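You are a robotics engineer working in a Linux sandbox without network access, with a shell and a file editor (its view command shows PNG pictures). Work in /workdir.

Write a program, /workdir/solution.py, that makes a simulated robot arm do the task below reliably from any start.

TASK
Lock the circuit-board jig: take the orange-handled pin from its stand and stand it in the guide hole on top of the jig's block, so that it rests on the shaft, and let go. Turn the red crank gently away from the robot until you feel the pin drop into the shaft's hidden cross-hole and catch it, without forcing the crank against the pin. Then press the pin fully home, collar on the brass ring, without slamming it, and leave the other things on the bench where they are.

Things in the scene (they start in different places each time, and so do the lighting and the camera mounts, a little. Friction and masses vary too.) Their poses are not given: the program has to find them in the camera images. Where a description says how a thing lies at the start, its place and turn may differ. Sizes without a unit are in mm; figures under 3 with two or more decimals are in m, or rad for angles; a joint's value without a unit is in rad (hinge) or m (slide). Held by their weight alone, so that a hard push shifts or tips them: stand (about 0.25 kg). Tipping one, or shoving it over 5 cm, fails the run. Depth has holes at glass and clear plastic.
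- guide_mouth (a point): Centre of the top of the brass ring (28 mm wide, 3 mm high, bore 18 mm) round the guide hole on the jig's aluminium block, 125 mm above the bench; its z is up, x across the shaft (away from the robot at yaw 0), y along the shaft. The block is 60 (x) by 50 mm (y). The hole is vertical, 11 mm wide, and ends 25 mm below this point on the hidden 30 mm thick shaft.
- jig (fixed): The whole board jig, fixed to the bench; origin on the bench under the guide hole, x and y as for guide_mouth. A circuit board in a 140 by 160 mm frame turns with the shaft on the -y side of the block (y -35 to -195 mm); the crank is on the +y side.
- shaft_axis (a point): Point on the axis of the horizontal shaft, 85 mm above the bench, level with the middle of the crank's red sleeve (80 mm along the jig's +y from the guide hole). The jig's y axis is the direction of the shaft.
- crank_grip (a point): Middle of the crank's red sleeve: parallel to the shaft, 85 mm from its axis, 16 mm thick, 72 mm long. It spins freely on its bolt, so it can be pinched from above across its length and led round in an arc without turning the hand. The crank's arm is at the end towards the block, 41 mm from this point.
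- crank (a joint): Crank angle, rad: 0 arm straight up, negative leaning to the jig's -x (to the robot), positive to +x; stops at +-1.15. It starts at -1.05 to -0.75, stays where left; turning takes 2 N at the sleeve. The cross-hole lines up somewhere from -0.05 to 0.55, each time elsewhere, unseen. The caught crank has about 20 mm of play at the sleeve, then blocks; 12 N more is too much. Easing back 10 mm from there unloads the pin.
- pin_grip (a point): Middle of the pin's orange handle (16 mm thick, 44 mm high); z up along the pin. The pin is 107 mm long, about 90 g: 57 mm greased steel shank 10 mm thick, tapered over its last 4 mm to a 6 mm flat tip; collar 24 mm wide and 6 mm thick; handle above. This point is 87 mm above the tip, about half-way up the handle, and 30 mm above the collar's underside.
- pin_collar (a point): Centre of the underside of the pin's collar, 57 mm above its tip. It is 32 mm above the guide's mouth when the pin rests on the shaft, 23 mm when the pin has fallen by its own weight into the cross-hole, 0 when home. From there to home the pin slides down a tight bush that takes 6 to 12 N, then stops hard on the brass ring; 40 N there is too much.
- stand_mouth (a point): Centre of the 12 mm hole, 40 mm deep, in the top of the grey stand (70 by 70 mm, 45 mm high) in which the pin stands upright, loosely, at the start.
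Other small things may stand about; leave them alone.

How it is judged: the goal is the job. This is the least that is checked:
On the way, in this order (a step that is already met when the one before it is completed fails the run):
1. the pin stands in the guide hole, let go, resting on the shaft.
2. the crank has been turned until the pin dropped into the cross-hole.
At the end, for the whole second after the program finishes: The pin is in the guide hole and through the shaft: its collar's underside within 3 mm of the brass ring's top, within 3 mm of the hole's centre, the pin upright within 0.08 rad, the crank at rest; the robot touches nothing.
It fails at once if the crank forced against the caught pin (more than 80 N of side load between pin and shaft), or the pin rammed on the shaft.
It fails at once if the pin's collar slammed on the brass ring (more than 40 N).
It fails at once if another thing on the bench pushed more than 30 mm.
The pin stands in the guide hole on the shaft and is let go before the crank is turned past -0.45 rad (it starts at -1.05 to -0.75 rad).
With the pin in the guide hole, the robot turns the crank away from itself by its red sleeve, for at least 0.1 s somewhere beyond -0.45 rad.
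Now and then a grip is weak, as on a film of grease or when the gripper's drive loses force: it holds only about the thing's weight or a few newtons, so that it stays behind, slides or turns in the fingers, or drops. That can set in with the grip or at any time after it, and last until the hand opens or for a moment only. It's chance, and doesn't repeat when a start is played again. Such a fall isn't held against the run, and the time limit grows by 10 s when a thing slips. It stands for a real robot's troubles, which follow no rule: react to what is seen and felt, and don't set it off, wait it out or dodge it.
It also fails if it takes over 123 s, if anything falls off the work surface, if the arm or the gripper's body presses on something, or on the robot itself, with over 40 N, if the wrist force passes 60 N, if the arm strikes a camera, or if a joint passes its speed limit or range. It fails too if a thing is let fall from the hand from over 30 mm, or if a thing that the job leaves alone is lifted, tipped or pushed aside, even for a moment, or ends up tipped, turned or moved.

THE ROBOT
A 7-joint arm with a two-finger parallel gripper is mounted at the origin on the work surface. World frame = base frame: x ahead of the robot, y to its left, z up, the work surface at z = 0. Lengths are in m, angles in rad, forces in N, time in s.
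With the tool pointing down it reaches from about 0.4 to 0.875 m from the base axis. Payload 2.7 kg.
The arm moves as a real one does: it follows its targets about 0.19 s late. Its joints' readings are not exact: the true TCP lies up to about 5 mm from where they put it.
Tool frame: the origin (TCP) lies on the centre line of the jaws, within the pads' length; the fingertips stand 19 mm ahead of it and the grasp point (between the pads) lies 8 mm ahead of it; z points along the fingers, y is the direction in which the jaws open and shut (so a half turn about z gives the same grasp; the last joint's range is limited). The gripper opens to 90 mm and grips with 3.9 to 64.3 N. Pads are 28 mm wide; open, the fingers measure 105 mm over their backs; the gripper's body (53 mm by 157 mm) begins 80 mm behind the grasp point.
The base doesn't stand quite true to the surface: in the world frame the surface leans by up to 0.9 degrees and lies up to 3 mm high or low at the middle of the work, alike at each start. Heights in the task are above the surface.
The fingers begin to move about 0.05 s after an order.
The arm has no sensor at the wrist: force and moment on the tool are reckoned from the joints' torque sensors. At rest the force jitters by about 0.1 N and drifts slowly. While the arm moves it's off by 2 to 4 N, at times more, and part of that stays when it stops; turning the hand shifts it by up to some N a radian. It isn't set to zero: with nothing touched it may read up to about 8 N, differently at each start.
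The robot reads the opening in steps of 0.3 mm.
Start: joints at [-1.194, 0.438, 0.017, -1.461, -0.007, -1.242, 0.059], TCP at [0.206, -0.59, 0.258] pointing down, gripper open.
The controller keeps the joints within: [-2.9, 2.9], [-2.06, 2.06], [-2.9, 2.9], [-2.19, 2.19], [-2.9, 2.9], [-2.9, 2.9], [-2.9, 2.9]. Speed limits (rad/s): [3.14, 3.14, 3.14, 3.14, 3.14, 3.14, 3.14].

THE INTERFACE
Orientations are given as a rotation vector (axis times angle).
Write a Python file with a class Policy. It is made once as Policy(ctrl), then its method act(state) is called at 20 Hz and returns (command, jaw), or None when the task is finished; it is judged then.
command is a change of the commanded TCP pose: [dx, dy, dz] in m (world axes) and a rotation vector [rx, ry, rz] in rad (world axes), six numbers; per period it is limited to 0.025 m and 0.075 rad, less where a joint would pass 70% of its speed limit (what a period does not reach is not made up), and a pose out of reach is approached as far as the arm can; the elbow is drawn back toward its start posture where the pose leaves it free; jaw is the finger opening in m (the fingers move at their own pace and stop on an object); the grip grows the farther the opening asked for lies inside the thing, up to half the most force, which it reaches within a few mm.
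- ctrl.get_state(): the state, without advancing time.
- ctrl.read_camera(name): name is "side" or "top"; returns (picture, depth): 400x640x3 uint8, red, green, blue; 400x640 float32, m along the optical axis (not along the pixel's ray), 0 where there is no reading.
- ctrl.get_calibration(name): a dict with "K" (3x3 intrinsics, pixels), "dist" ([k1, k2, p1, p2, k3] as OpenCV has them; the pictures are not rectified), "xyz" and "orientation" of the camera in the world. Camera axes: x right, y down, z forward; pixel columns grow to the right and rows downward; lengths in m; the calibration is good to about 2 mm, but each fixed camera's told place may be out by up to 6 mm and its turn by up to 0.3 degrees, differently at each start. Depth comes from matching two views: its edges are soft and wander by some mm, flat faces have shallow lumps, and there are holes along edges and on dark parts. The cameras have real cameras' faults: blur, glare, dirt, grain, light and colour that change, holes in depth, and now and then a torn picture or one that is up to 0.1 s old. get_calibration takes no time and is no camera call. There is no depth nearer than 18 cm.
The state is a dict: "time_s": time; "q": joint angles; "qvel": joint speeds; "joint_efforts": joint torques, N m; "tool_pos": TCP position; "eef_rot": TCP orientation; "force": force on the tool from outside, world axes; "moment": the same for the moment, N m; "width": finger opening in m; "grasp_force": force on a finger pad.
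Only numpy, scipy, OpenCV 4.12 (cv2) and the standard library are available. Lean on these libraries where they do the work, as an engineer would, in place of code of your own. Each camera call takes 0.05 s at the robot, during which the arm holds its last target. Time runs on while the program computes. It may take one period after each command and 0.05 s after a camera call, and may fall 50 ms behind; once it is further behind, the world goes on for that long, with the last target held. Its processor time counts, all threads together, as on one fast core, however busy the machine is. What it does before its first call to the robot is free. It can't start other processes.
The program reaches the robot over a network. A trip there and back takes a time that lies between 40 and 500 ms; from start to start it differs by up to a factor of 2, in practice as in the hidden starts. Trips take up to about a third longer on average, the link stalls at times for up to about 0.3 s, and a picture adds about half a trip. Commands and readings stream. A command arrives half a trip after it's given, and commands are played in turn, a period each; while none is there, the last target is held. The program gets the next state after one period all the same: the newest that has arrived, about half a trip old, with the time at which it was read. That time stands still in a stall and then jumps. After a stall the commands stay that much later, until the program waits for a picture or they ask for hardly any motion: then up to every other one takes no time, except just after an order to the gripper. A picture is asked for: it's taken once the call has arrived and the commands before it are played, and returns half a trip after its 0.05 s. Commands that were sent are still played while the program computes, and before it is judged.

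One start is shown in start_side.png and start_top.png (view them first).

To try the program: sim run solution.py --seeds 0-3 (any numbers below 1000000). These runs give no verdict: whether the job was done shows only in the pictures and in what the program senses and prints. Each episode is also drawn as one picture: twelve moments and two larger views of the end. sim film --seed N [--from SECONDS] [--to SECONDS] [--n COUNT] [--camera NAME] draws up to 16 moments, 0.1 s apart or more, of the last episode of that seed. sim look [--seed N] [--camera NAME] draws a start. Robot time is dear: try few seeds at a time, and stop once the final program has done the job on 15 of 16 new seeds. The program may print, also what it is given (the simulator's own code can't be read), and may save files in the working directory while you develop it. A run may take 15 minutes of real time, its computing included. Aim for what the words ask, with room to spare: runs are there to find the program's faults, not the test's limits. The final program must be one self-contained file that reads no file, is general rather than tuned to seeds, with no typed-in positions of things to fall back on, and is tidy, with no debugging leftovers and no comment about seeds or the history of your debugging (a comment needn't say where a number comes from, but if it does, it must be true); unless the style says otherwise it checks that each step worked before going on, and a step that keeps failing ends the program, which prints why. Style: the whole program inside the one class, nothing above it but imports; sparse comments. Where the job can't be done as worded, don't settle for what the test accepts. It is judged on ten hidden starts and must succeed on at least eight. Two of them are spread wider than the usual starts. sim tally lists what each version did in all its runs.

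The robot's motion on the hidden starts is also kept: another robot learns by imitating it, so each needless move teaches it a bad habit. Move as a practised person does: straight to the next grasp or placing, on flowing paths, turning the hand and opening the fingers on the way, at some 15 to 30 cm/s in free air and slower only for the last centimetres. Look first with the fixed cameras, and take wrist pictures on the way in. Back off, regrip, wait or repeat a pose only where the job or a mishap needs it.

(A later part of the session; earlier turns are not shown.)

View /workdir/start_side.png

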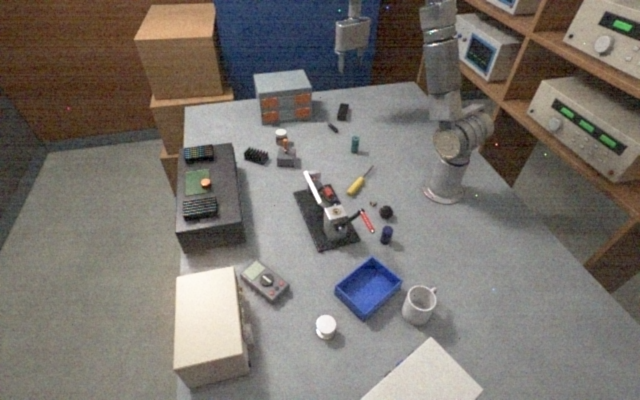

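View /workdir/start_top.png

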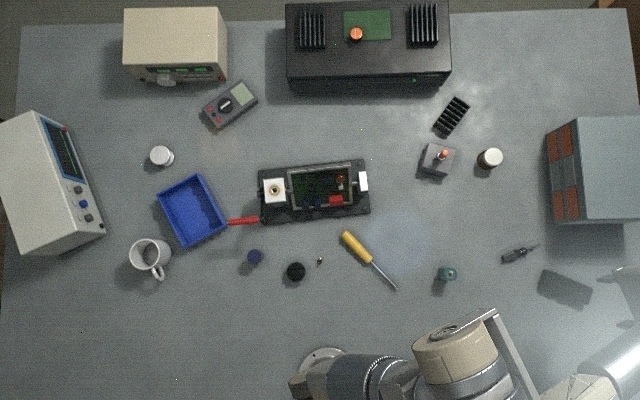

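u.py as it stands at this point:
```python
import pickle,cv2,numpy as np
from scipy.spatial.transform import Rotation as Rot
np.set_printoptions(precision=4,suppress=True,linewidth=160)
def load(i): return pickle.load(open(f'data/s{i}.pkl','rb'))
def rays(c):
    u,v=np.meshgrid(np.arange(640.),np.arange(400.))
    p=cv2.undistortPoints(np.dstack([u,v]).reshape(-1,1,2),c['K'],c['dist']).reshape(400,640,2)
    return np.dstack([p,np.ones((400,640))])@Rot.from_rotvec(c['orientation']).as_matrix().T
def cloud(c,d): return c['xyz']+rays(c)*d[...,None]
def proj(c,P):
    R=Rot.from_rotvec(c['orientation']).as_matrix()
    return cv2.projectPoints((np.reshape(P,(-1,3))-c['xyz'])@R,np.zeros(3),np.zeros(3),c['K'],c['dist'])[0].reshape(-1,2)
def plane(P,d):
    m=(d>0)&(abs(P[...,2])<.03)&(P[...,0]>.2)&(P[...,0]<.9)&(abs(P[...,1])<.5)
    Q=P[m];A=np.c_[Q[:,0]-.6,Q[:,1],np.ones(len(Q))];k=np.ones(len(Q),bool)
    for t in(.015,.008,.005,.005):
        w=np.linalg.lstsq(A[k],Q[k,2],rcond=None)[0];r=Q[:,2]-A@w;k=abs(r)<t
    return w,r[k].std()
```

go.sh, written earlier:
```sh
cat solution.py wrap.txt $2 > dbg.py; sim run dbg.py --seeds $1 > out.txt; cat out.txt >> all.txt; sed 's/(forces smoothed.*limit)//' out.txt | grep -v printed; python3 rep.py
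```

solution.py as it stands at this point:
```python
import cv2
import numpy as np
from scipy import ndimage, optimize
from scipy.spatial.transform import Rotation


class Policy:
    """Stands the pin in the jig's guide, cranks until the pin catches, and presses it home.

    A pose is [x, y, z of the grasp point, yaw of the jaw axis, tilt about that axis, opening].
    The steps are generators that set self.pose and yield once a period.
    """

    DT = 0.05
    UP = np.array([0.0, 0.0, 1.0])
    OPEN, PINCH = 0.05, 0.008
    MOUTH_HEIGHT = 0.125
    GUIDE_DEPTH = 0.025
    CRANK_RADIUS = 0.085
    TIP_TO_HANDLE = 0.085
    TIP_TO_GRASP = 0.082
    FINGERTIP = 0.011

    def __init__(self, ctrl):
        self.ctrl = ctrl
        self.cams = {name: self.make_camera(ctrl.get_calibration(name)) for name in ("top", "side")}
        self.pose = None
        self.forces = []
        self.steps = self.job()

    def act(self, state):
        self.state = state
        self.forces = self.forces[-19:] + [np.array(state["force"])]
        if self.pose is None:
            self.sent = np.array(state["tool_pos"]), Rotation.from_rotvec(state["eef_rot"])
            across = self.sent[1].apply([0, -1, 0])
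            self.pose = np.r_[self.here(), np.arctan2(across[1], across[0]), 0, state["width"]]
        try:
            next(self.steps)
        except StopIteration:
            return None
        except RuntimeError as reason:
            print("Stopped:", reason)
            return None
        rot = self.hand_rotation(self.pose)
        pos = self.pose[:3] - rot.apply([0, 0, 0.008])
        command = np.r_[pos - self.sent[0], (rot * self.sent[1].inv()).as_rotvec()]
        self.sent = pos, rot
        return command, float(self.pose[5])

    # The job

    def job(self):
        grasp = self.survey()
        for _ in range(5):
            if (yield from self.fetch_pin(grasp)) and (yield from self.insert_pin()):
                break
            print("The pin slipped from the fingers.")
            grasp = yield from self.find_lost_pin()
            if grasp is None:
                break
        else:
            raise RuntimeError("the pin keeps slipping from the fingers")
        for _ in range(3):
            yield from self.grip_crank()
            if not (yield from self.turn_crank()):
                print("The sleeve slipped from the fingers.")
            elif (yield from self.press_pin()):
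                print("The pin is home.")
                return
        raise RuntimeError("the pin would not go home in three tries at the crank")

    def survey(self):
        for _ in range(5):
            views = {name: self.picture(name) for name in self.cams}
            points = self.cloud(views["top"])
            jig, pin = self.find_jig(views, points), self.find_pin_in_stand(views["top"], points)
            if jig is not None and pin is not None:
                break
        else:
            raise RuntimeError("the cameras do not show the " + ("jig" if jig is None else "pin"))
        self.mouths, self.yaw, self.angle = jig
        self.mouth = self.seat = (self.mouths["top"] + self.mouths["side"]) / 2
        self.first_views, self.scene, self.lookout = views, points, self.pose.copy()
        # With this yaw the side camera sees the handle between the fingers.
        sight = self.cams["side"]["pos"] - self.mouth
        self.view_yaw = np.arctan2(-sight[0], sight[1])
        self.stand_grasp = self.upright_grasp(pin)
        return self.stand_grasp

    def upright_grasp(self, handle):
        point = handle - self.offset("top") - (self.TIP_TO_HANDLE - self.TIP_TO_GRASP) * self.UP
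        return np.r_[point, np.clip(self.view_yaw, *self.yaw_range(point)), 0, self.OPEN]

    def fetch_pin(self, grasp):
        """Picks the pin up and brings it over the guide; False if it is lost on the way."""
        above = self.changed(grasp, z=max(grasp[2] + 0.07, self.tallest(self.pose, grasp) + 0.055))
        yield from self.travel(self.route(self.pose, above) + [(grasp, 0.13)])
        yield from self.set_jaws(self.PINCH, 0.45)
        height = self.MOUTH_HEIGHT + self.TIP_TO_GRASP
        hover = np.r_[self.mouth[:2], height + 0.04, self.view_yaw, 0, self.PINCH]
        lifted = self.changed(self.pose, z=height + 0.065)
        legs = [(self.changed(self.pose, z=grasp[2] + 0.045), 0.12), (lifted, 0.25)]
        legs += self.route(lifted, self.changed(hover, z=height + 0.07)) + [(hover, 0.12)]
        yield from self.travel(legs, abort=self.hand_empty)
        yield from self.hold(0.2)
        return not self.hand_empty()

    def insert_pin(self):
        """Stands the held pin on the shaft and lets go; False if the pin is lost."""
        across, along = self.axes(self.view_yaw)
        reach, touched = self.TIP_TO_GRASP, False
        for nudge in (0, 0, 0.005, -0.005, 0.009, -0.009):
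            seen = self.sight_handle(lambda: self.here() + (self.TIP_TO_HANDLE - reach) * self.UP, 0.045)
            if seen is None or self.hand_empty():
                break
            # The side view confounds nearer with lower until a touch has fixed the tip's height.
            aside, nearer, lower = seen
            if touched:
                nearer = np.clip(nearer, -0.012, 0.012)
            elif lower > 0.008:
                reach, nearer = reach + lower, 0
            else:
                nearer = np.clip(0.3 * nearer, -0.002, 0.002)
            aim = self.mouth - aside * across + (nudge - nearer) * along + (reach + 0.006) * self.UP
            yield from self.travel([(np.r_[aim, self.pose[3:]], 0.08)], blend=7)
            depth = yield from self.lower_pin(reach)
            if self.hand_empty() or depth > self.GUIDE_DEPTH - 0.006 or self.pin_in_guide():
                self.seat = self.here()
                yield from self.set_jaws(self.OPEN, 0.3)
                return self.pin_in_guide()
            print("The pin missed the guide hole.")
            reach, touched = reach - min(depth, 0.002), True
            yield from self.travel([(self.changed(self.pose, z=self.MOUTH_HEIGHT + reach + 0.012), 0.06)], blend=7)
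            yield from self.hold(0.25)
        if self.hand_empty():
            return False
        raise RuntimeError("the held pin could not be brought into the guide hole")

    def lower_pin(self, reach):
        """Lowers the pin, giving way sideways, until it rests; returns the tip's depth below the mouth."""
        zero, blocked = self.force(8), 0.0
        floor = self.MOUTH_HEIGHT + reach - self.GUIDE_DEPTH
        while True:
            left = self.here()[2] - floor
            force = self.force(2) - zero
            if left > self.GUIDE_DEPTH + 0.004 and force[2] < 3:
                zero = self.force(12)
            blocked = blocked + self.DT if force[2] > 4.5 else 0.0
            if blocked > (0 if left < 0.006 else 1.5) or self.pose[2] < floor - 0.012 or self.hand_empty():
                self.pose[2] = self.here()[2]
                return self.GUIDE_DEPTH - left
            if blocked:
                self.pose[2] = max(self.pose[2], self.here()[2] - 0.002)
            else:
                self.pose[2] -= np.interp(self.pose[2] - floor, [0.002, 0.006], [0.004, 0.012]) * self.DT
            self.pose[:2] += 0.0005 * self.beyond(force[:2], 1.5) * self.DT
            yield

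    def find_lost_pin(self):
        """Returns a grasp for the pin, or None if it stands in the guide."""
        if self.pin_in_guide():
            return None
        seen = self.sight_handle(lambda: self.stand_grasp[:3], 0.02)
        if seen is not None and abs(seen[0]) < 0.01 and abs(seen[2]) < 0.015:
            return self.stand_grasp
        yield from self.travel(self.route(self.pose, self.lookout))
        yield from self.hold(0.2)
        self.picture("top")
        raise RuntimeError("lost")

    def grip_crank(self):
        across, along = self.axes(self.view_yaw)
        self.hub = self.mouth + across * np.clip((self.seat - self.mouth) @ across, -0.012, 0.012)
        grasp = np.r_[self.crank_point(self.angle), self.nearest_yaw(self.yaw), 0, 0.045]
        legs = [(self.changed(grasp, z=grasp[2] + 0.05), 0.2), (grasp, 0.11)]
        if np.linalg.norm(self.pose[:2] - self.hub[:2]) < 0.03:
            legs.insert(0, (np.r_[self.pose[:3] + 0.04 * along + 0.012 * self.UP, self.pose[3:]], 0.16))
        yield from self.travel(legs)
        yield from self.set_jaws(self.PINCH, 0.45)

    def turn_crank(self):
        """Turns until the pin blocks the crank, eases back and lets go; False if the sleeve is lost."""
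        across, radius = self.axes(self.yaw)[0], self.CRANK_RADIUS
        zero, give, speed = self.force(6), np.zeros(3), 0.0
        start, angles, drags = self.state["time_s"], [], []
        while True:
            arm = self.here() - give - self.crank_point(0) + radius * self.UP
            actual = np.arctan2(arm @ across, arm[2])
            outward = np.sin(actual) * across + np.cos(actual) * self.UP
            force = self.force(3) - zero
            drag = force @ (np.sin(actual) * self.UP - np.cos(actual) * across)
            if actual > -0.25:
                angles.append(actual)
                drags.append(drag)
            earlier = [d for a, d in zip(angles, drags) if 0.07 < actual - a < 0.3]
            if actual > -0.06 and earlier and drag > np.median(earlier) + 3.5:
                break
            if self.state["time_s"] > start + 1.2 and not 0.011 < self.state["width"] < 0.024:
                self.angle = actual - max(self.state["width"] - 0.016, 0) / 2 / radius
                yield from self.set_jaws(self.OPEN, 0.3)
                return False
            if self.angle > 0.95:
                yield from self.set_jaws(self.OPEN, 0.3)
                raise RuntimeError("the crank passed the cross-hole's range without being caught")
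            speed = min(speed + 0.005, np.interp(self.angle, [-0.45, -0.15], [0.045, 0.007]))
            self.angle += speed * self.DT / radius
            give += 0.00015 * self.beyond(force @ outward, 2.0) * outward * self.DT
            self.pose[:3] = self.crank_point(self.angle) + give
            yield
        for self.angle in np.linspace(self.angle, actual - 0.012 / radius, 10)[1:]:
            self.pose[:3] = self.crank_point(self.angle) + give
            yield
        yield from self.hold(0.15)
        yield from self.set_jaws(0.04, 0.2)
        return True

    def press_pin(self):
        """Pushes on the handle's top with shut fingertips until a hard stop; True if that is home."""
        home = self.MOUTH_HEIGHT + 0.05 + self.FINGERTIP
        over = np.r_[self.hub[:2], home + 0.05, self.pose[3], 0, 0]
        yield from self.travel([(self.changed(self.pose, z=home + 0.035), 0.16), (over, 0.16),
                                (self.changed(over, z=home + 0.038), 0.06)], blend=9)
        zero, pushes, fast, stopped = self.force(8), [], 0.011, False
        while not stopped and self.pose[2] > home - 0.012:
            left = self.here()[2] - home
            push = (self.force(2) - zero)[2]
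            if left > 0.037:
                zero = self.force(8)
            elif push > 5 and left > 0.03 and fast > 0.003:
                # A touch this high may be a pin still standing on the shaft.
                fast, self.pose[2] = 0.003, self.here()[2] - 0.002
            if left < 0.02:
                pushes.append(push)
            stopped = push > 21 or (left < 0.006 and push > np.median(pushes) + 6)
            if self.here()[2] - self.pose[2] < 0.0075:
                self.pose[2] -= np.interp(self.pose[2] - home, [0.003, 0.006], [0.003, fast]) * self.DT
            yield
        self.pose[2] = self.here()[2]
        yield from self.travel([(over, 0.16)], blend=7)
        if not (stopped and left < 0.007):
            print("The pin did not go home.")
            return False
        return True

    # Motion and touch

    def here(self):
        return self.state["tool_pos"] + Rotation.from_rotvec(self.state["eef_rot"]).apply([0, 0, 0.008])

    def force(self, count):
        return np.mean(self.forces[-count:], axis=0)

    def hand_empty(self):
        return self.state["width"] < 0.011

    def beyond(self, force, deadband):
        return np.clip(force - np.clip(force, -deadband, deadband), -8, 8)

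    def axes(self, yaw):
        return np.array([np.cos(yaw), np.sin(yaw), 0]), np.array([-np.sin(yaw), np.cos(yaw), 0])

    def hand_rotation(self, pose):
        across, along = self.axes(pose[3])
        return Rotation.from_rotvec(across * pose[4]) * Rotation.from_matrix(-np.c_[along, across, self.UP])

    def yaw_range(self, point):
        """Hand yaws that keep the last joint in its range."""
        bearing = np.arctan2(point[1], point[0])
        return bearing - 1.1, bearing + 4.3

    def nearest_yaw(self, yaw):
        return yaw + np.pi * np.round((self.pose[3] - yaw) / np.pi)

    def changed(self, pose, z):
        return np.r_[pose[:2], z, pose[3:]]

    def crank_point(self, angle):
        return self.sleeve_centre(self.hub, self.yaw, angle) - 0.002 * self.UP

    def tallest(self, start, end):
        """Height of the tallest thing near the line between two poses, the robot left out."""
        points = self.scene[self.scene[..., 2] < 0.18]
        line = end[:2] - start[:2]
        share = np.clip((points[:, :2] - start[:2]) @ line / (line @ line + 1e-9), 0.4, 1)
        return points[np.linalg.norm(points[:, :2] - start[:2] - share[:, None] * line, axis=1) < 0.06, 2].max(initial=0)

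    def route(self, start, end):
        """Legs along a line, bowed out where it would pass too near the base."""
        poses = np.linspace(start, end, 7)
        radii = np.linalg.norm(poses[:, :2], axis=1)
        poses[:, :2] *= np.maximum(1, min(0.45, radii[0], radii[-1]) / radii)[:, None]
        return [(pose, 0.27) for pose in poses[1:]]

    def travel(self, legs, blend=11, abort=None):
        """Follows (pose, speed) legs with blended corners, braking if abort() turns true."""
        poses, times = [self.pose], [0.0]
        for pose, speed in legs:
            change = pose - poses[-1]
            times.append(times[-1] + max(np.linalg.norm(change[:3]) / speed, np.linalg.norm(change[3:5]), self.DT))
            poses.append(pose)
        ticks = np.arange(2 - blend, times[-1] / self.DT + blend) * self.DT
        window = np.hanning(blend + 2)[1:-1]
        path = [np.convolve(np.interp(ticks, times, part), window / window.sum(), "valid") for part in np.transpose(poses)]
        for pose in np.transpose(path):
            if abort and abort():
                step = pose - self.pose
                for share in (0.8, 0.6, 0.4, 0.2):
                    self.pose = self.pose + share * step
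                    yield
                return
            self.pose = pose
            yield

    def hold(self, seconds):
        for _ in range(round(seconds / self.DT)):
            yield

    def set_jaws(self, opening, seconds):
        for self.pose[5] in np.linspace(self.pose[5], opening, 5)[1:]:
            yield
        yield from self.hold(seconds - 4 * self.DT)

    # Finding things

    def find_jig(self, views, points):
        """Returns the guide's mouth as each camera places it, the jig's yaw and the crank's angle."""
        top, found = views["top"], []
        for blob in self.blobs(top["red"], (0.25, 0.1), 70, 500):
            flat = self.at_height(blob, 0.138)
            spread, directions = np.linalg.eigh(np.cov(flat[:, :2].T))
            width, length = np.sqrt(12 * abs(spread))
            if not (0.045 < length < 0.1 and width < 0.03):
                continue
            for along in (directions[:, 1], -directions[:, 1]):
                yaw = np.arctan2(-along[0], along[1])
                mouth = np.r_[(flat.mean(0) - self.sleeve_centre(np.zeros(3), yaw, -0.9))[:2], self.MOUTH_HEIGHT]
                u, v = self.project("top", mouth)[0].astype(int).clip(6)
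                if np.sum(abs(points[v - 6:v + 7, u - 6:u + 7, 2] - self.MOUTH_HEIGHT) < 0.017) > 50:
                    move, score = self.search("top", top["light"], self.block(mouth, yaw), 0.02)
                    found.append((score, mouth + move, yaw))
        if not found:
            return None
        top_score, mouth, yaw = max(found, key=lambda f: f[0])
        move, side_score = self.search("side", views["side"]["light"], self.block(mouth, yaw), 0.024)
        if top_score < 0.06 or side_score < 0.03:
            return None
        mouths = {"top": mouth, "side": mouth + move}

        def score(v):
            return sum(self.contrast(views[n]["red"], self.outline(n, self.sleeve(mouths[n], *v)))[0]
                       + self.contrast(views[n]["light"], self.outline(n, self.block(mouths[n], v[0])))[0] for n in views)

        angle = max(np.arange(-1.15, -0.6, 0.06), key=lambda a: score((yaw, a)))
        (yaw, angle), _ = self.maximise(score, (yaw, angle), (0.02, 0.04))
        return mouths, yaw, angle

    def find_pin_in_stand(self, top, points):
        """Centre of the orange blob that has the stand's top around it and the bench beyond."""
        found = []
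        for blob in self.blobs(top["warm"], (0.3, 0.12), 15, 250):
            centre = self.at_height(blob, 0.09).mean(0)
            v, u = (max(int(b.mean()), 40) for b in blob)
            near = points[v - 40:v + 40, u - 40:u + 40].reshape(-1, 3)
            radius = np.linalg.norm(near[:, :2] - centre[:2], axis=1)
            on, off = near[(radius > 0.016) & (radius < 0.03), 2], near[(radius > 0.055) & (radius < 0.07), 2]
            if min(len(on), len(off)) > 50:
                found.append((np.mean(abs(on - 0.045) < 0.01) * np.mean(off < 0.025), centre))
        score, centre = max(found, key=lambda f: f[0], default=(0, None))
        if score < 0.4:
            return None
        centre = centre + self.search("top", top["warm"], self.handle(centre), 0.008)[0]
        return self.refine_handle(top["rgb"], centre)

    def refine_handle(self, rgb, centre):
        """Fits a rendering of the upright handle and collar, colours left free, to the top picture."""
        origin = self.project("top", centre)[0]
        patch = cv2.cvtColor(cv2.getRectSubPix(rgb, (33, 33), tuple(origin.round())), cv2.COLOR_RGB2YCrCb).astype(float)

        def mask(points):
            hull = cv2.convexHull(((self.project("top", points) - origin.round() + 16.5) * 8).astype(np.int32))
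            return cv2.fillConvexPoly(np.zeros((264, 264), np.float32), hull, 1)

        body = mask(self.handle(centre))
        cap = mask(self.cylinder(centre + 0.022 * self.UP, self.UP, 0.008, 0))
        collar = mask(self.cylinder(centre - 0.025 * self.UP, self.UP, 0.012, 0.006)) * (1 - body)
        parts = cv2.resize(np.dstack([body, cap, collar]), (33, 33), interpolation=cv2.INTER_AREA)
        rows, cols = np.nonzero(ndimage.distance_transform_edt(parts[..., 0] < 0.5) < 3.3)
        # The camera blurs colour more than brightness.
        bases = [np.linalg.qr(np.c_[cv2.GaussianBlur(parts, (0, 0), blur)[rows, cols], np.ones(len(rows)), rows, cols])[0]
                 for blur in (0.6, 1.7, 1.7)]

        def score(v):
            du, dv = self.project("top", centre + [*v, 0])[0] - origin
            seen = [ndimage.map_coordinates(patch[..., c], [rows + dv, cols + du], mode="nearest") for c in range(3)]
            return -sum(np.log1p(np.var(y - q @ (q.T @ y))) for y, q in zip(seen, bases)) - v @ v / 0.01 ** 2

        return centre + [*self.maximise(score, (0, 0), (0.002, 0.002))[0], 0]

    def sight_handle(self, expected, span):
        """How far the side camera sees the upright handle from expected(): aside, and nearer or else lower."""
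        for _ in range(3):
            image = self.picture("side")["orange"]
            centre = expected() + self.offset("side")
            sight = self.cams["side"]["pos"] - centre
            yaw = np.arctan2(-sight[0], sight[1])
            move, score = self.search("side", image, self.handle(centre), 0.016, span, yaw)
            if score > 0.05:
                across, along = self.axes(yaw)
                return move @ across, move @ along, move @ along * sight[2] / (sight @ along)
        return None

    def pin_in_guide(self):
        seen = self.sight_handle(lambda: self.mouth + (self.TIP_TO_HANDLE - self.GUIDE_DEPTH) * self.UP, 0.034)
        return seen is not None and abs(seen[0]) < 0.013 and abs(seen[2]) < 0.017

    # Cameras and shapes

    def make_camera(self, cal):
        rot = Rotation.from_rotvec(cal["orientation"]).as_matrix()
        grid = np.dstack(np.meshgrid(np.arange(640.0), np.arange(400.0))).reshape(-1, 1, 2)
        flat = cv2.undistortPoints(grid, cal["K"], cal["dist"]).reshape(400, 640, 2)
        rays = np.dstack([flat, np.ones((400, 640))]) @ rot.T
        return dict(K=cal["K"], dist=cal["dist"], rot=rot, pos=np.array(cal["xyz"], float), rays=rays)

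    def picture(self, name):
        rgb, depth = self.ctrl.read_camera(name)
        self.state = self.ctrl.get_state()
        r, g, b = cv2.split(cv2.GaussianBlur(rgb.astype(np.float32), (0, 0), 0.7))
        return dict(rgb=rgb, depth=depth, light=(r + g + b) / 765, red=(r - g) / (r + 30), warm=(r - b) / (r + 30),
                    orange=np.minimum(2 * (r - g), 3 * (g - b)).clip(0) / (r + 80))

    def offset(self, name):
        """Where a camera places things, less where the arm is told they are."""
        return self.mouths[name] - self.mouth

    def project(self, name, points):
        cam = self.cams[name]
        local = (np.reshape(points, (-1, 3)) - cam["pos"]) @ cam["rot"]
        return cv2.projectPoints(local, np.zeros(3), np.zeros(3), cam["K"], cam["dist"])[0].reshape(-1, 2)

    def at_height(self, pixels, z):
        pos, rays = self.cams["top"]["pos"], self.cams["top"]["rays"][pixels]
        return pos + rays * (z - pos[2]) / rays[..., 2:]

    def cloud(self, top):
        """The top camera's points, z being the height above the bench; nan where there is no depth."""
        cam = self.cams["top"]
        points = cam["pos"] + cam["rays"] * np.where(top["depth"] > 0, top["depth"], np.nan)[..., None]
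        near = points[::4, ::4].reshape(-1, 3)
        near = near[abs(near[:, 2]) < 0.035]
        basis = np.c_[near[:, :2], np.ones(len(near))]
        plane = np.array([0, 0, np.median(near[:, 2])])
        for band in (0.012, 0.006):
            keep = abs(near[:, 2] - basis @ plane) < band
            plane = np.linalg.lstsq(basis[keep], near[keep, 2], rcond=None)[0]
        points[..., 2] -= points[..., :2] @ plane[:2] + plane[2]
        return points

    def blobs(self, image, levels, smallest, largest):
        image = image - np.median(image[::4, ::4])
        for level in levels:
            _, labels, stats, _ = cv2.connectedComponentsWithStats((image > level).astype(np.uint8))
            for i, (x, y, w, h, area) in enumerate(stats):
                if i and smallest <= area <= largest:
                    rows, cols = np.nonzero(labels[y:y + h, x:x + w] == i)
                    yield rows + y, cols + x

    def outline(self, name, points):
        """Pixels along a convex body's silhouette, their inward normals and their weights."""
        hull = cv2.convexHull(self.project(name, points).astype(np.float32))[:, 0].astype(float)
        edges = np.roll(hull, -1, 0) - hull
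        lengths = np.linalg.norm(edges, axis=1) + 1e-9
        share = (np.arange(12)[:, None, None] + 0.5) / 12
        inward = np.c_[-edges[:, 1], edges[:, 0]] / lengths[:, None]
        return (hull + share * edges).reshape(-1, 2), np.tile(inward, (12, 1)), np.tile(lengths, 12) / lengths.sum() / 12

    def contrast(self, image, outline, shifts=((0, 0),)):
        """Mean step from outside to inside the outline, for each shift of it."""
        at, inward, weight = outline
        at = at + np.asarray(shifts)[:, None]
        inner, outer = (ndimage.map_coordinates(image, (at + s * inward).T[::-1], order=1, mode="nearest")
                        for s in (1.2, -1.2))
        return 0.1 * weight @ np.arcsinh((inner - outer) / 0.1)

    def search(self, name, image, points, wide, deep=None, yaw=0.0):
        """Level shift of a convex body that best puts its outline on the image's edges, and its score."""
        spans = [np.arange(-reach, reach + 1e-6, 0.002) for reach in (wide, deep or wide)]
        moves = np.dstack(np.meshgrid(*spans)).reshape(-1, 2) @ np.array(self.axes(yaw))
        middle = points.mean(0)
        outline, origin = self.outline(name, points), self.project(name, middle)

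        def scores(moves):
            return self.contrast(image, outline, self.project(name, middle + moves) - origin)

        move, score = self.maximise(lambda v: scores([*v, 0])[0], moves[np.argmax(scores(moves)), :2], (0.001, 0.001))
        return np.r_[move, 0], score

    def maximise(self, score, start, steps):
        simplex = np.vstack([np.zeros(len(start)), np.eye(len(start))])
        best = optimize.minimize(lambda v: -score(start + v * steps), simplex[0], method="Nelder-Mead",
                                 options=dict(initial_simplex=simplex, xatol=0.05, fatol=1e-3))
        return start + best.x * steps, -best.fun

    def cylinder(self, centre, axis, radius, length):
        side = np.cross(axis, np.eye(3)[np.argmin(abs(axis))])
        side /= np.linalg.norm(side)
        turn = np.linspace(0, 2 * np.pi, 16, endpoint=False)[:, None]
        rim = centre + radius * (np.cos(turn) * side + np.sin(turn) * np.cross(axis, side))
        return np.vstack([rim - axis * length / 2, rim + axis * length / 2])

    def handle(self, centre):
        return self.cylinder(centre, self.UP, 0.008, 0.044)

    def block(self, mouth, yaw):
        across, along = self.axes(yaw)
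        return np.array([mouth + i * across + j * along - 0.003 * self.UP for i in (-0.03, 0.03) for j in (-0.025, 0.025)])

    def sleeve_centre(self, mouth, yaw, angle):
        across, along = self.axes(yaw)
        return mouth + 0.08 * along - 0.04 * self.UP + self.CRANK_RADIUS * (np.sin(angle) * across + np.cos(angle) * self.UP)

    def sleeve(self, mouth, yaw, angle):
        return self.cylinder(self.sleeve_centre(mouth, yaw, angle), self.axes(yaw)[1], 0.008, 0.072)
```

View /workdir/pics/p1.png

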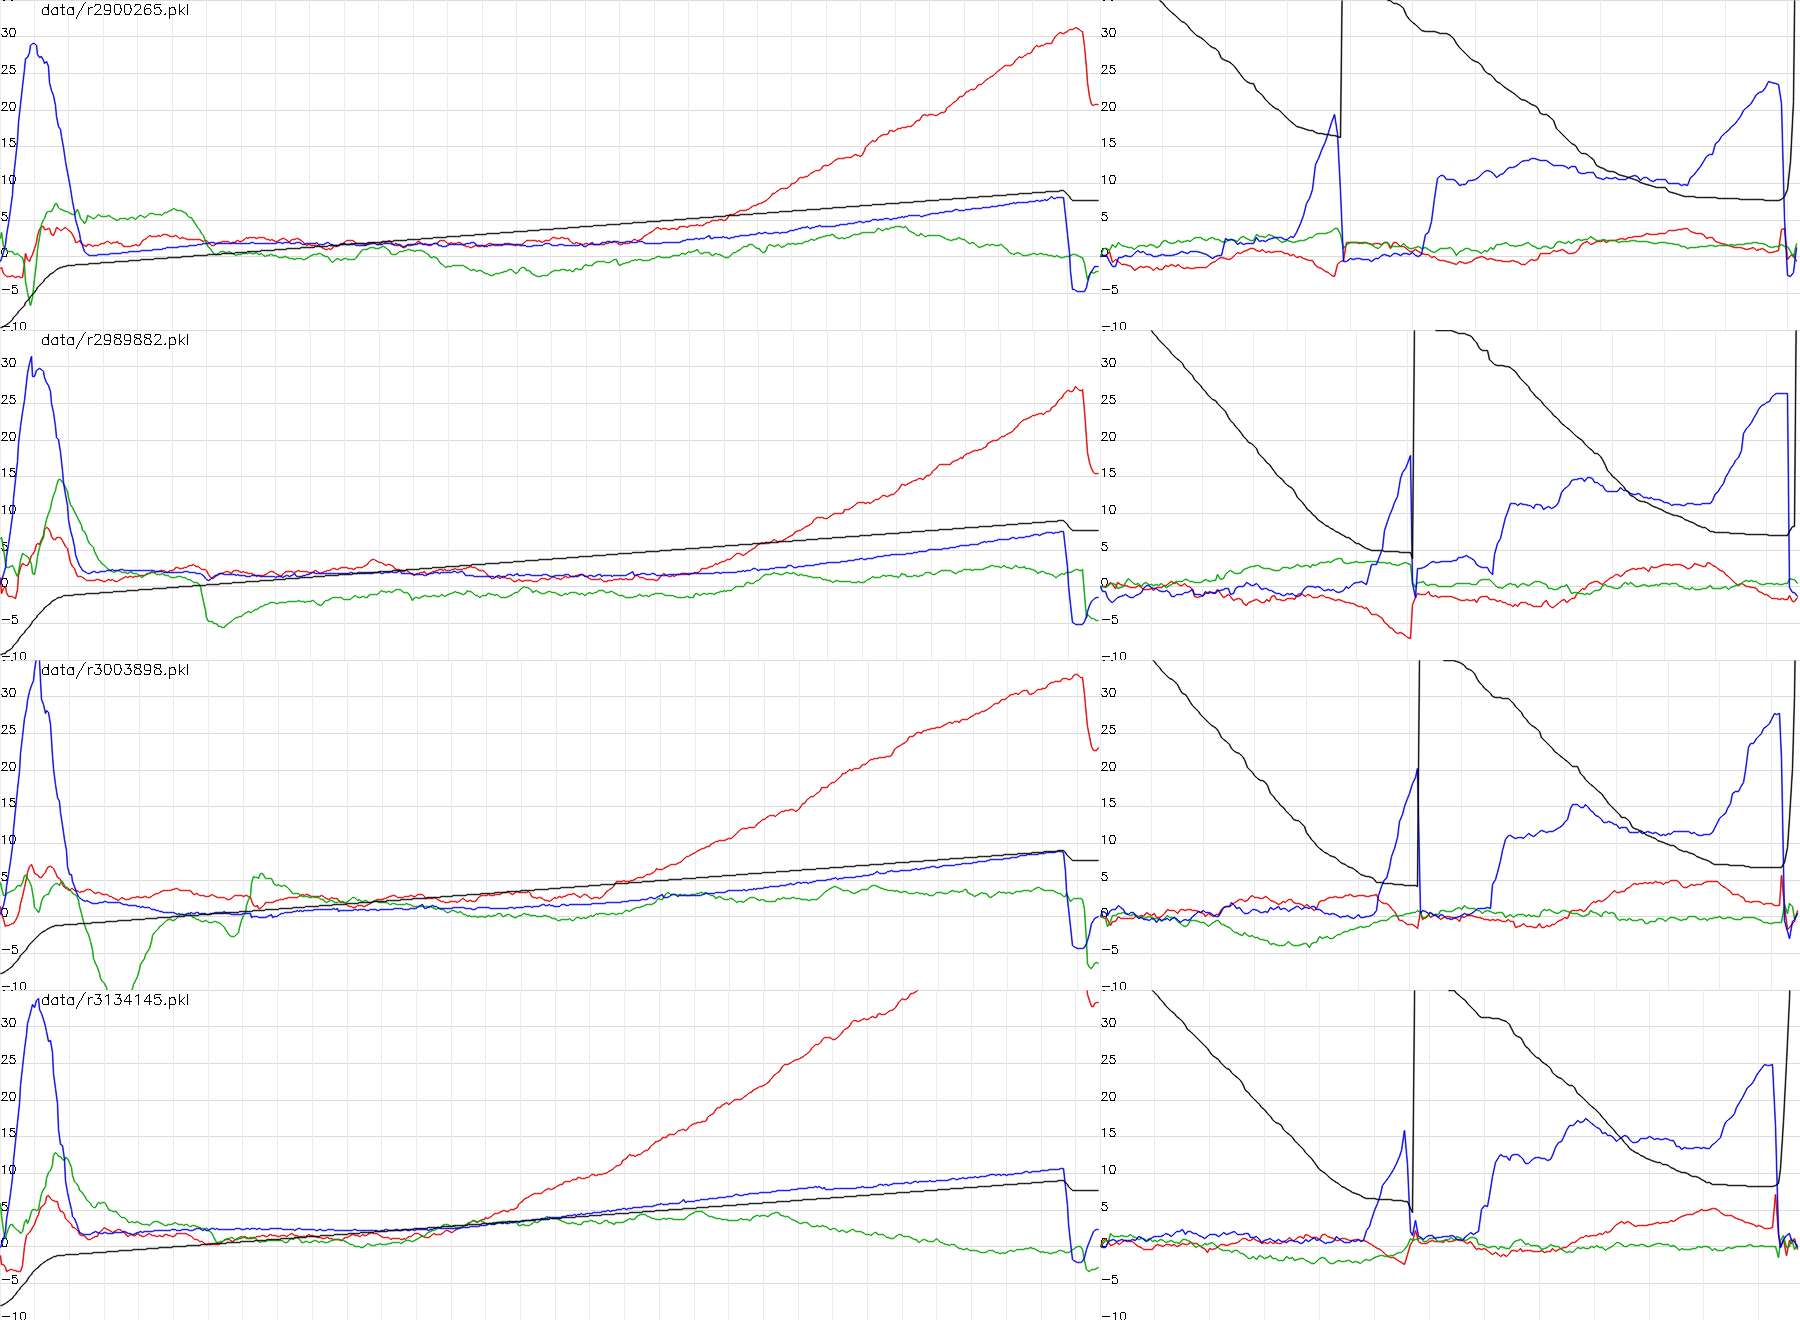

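```bash
cd /workdir; sed -i 's/s.CAMERAS/s.cams/' wrap.txt; sed -i "s/^        print('t%.1f'\(.*\);return r/        if deep: print('t%.1f'\1\n        return r/" wrap.txt; sed -i 's/(r + 80))/(r + 40))/; s/if score > 0.05:/if score > 0.045:/' solution.py; mkdir -p data/old; mv data/r*.pkl data/old; bash go.sh 8-13
```

View /workdir/pics/p1.png

```text
seed 8: ran (44.16 s, 0.17 s of it while the program computed)
  peaks : {'wrist_N': 23.36, 'joint_speed': 0.24}
    t10.1 side 0.016 0.045 [ 4.3 16.9] 0.060 | t17.8 side 0.016 0.034 [ 0.7 -6.4] 0.071 | The pin is home.
    data/r3209623.pkl
seed 9: ran (41.3 s, 0.17 s of it while the program computed)
  peaks : {'wrist_N': 20.35, 'joint_speed': 0.24}
    t9.9 side 0.016 0.045 [ 4.5 -5. ] 0.044 | t10.3 side 0.016 0.045 [4.4 5. ] 0.053 | t15.3 side 0.016 0.034 [ 6.6 -2.8] 0.132 | The pin is home.
    data/r2993295.pkl
seed 10: ran (43.43 s, 0.17 s of it while the program computed)
  peaks : {'wrist_N': 21.87, 'joint_speed': 0.28}
    The pin slipped from the fingers.
    t6.0 side 0.016 0.034 [-27.3 -17.8] 0.065 | t6.3 side 0.016 0.02 [ 1.3 -2.7] 0.081 | t12.2 side 0.016 0.045 [0.6 6.1] 0.076 | t17.2 side 0.016 0.034 [-1.8 -0.3] 0.077 | The pin is home.
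    data/r3257407.pkl
seed 11: ran (57.78 s, 0.16 s of it while the program computed)
  peaks : {'wrist_N': 31.12, 'joint_speed': 0.24}
    t13.6 side 0.016 0.045 [-3.2 -4.8] 0.094 | t17.6 side 0.016 0.034 [ -2.3 -25.4] 0.082 | The pin missed the guide hole.
    t19.0 side 0.016 0.045 [-2.8  1.2] 0.098 | t22.3 side 0.016 0.034 [ -5.6 -38.7] 0.090 | The pin missed the guide hole.
    t23.5 side 0.016 0.045 [-2.8  0.5] 0.084 | t27.3 side 0.016 0.034 [ -1.1 -24. ] 0.088 | The pin missed the guide hole.
    t28.5 side 0.016 0.045 [-3.9  3.9] 0.093 | t31.9 side 0.016 0.034 [ -4.7 -44.8] 0.084 | The pin missed the guide hole.
    t33.2 side 0.016 0.045 [-4.6 -2.1] 0.100 | t36.9 side 0.016 0.034 [  0.6 -19.2] 0.103 | t37.7 side 0.016 0.034 [ 4.7 -8.4] 0.089 | Stopped: the crank passed the cross-hole's range without being caught
    data/r2958945.pkl
seed 12: ran (36.83 s, 0.19 s of it while the program computed)
  peaks : {'wrist_N': 24.54, 'joint_speed': 0.29}
    t8.0 side 0.016 0.045 [-0.6 -1.1] 0.097 | t13.6 side 0.016 0.034 [-5.2 -7.1] 0.088 | The pin is home.
    data/r3086116.pkl
seed 13: ran (35.73 s, 0.15 s of it while the program computed)
  peaks : {'wrist_N': 21.42, 'joint_speed': 0.24}
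    t7.7 side 0.016 0.045 [2.1 1.8] 0.150 | t12.9 side 0.016 0.034 [-0.7 -7.4] 0.125 | The pin is home.
    data/r3232404.pkl
seed 8 drawn, picture: /workdir/pics/film_24_8.png
seed 9 drawn, picture: /workdir/pics/film_24_9.png
seed 10 drawn, picture: /workdir/pics/film_24_10.png
seed 11 drawn, picture: /workdir/pics/film_24_11.png
seed 12 drawn, picture: /workdir/pics/film_24_12.png
seed 13 drawn, picture: /workdir/pics/film_24_13.png
6 run
seed 8 yaw 0.15 weak 5 | seat left -8.4 side 3.6 adm [ 1.2 -0. ] | catch 0.71 extra 5.1 | home left 3.8 push 16.9
seed 9 yaw 0.16 weak 0 | seat left 2.0 side 4.0 adm [0.9 0.2] | catch 0.71 extra 5.9 | home left 3.9 push 18.2
seed 10 yaw -0.17 weak 14 | seat left 1.6 side 4.1 adm [ 1.3 -0. ] | catch 0.69 extra 7.4 | home left 3.7 push 15.9
seed 11 yaw 0.27 weak 0 | seat left 25.3 side 7.1 adm [ 2.4 10.2] | catch 0.86 extra -0.5
seed 12 yaw -0.19 weak 0 | seat left 0.3 side 5.4 adm [-0.3 -1.2] | catch 0.46 extra 6.3 | home left 2.9 push 13.8
seed 13 yaw -0.12 weak 0 | seat left 0.7 side 5.1 adm [ 1.6 -0.1] | catch 0.47 extra 5.6 | home left 3.9 push 16.8
```

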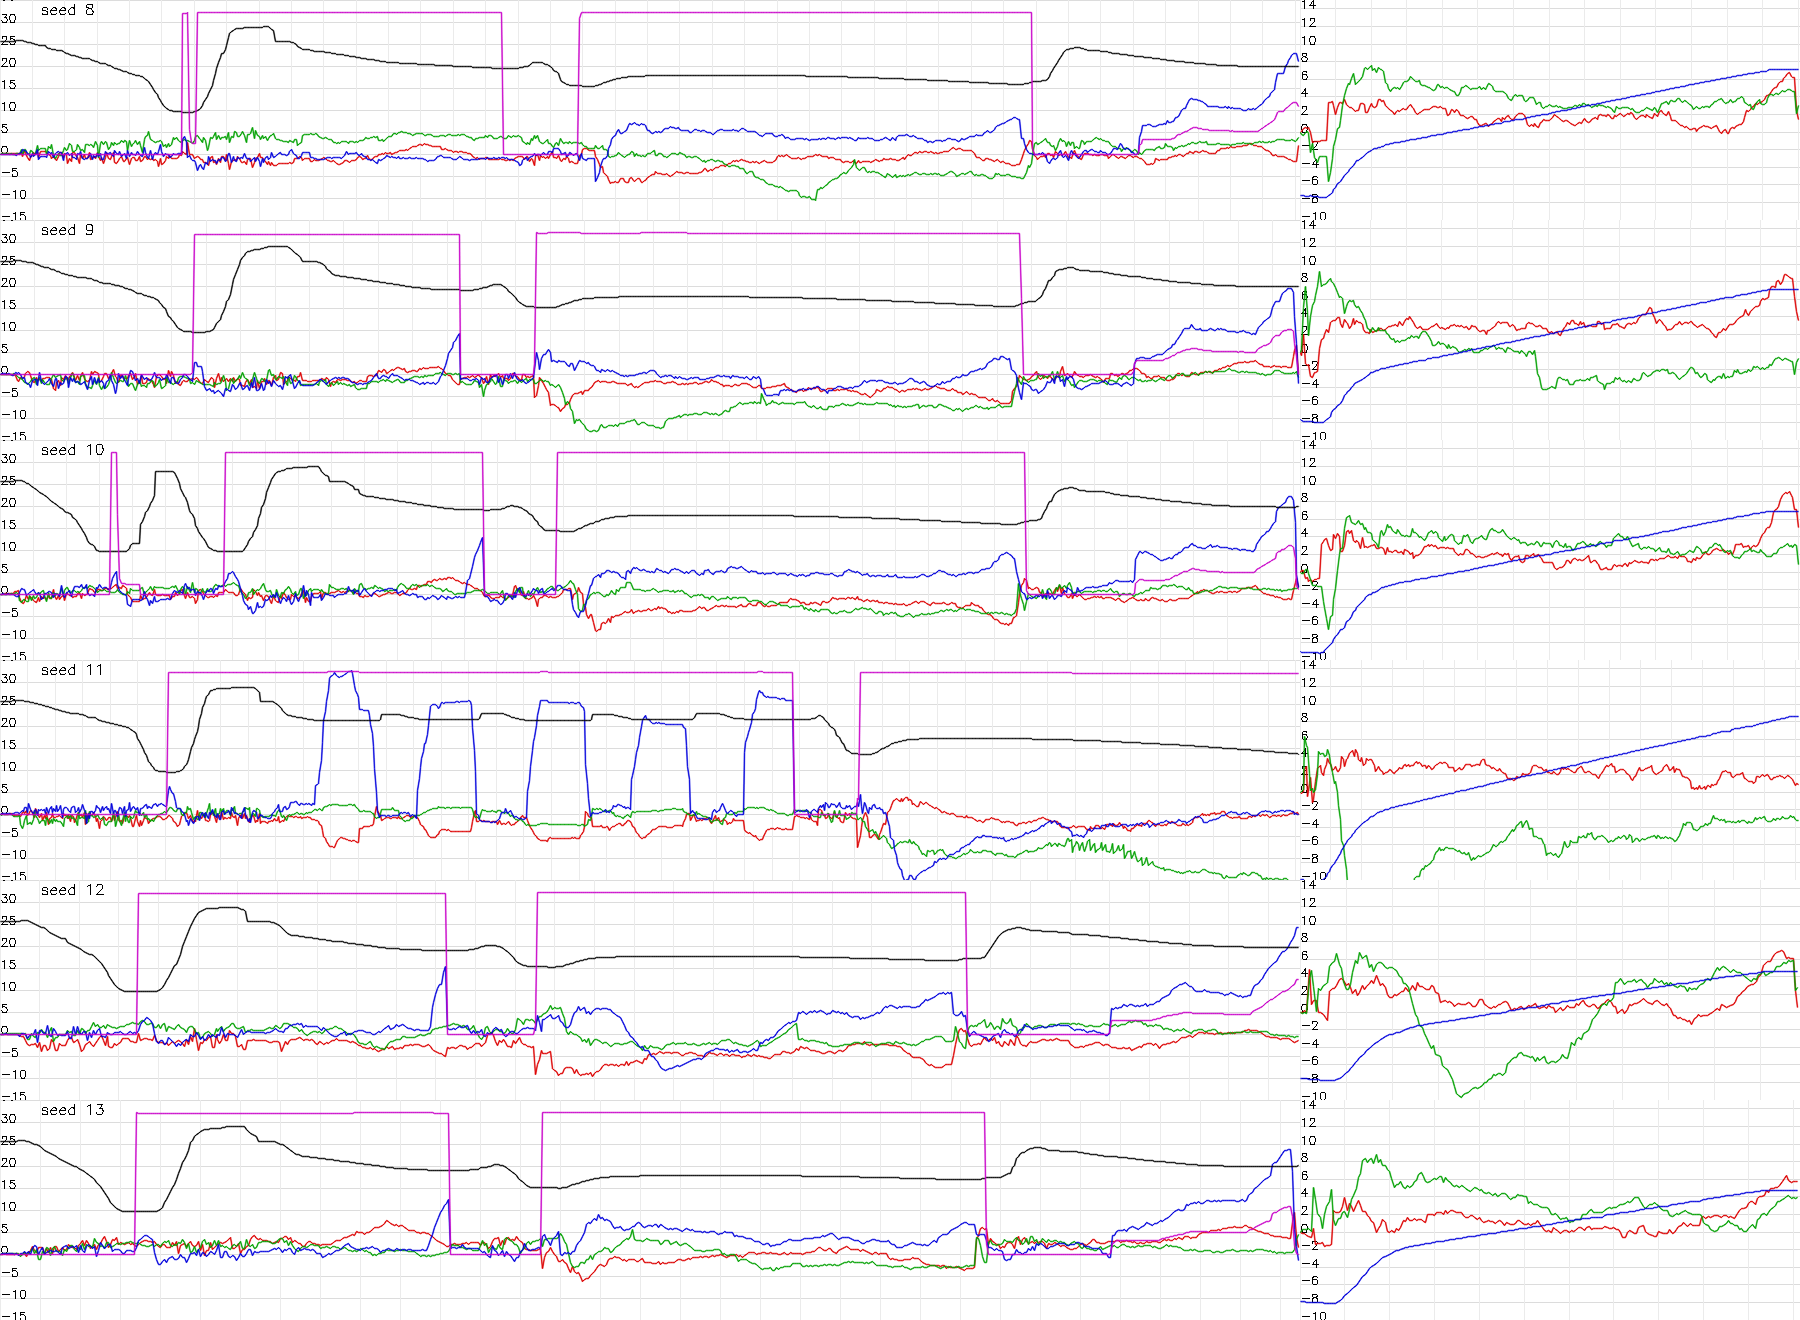

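```bash
cd /workdir; cat > t4.py <<'E'
from u import *
import sys
from solution import Policy
class C:
    def __init__(s,d): s.d=d
    def get_calibration(s,n): return s.d['cal'][n]
    def read_camera(s,n): return s.shot[3]
    def get_state(s): return s.shot[2]
def crop(p,n,rgb,c,shapes,w=18,h=26,k=8):
    u,v=p.project(n,c)[0].astype(int)
    im=cv2.resize(rgb[v-h:v+h,u-w:u+w,::-1],None,fx=k,fy=k,interpolation=cv2.INTER_CUBIC)
    for s in shapes:
        for q in p.outline(n,s)[0][::3]: cv2.circle(im,tuple(((q-[u-w,v-h]+.5)*k).astype(int).tolist()),1,(255,255,0))
    return im
def setup(f):
    d=pickle.load(open(f,'rb'));c=C(d);p=Policy(c);I=d['info'];p.mouths=I['mouths'];p.mouth=I['mouth'];p.yaw=I['yaw'];return d,c,p
if __name__=='__main__':
  T=[]
  for f,idx in(('2958945',(1,2,3,4,6,10,12)),('3209623',(2,3)),('2993295',(2,4)),('3257407',(2,3,4))):
    d,c,p=setup(f'data/r{f}.pkl');c.shot=d['shots'][0];V=p.picture('top');pin=p.find_pin_in_stand(V,p.cloud(V));print(p.mouths,pin)
    if f=='2958945':
        T+=[crop(p,'top',V['rgb'],pin,[p.handle(pin)]),crop(p,'top',V['rgb'],p.mouth,[p.block(p.mouths['top'],p.yaw)])]
    for i in idx:
        s=d['shots'][i];p.state=s[2];print(i,p.here()-p.mouth)
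        T.append(crop(p,'side',s[3][0],p.mouths['side']+[0,0,.07],[p.handle(p.here()+p.offset('side')+.003*p.UP),p.block(p.mouths['side'],p.yaw)]))
  T+=[T[0]*0]*(-len(T)%6)
  cv2.imwrite('pics/p2.png',np.vstack([np.hstack(T[i:i+6]) for i in range(0,len(T),6)]))
E
python3 t4.py
```

View /workdir/pics/p2.png

View /workdir/pics/film_24_11.png

```text
{'top': array([ 0.5705, -0.0638,  0.125 ]), 'side': array([ 0.5852, -0.0699,  0.125 ])} [0.5442 0.4155 0.09  ]
1 [-0.372  -0.5229  0.1236]
2 [-0.372  -0.5229  0.1236]
3 [-0.372  -0.5229  0.1236]
4 [-0.372  -0.5229  0.1236]
6 [-0.372  -0.5229  0.1236]
10 [0.0001 0.0014 0.0925]
12 [ 0.0014 -0.0013  0.0946]
{'top': array([ 0.578 , -0.0117,  0.125 ]), 'side': array([ 0.5733, -0.0201,  0.125 ])} [0.5203 0.3406 0.09  ]
2 [-0.0002 -0.002   0.1232]
3 [-0.0017 -0.0002  0.0602]
{'top': array([0.6186, 0.0751, 0.125 ]), 'side': array([0.6145, 0.0821, 0.125 ])} [0.4266 0.3939 0.09  ]
2 [ 0.0001 -0.0014  0.1234]
4 [-0.0037 -0.0033  0.0573]
{'top': array([0.5851, 0.0917, 0.125 ]), 'side': array([0.5853, 0.0978, 0.125 ])} [ 0.406  -0.2385  0.09  ]
2 [-0.1701 -0.3133  0.1443]
3 [-0.1694 -0.3127  0.1452]
4 [ 0.0007 -0.0006  0.1236]
```

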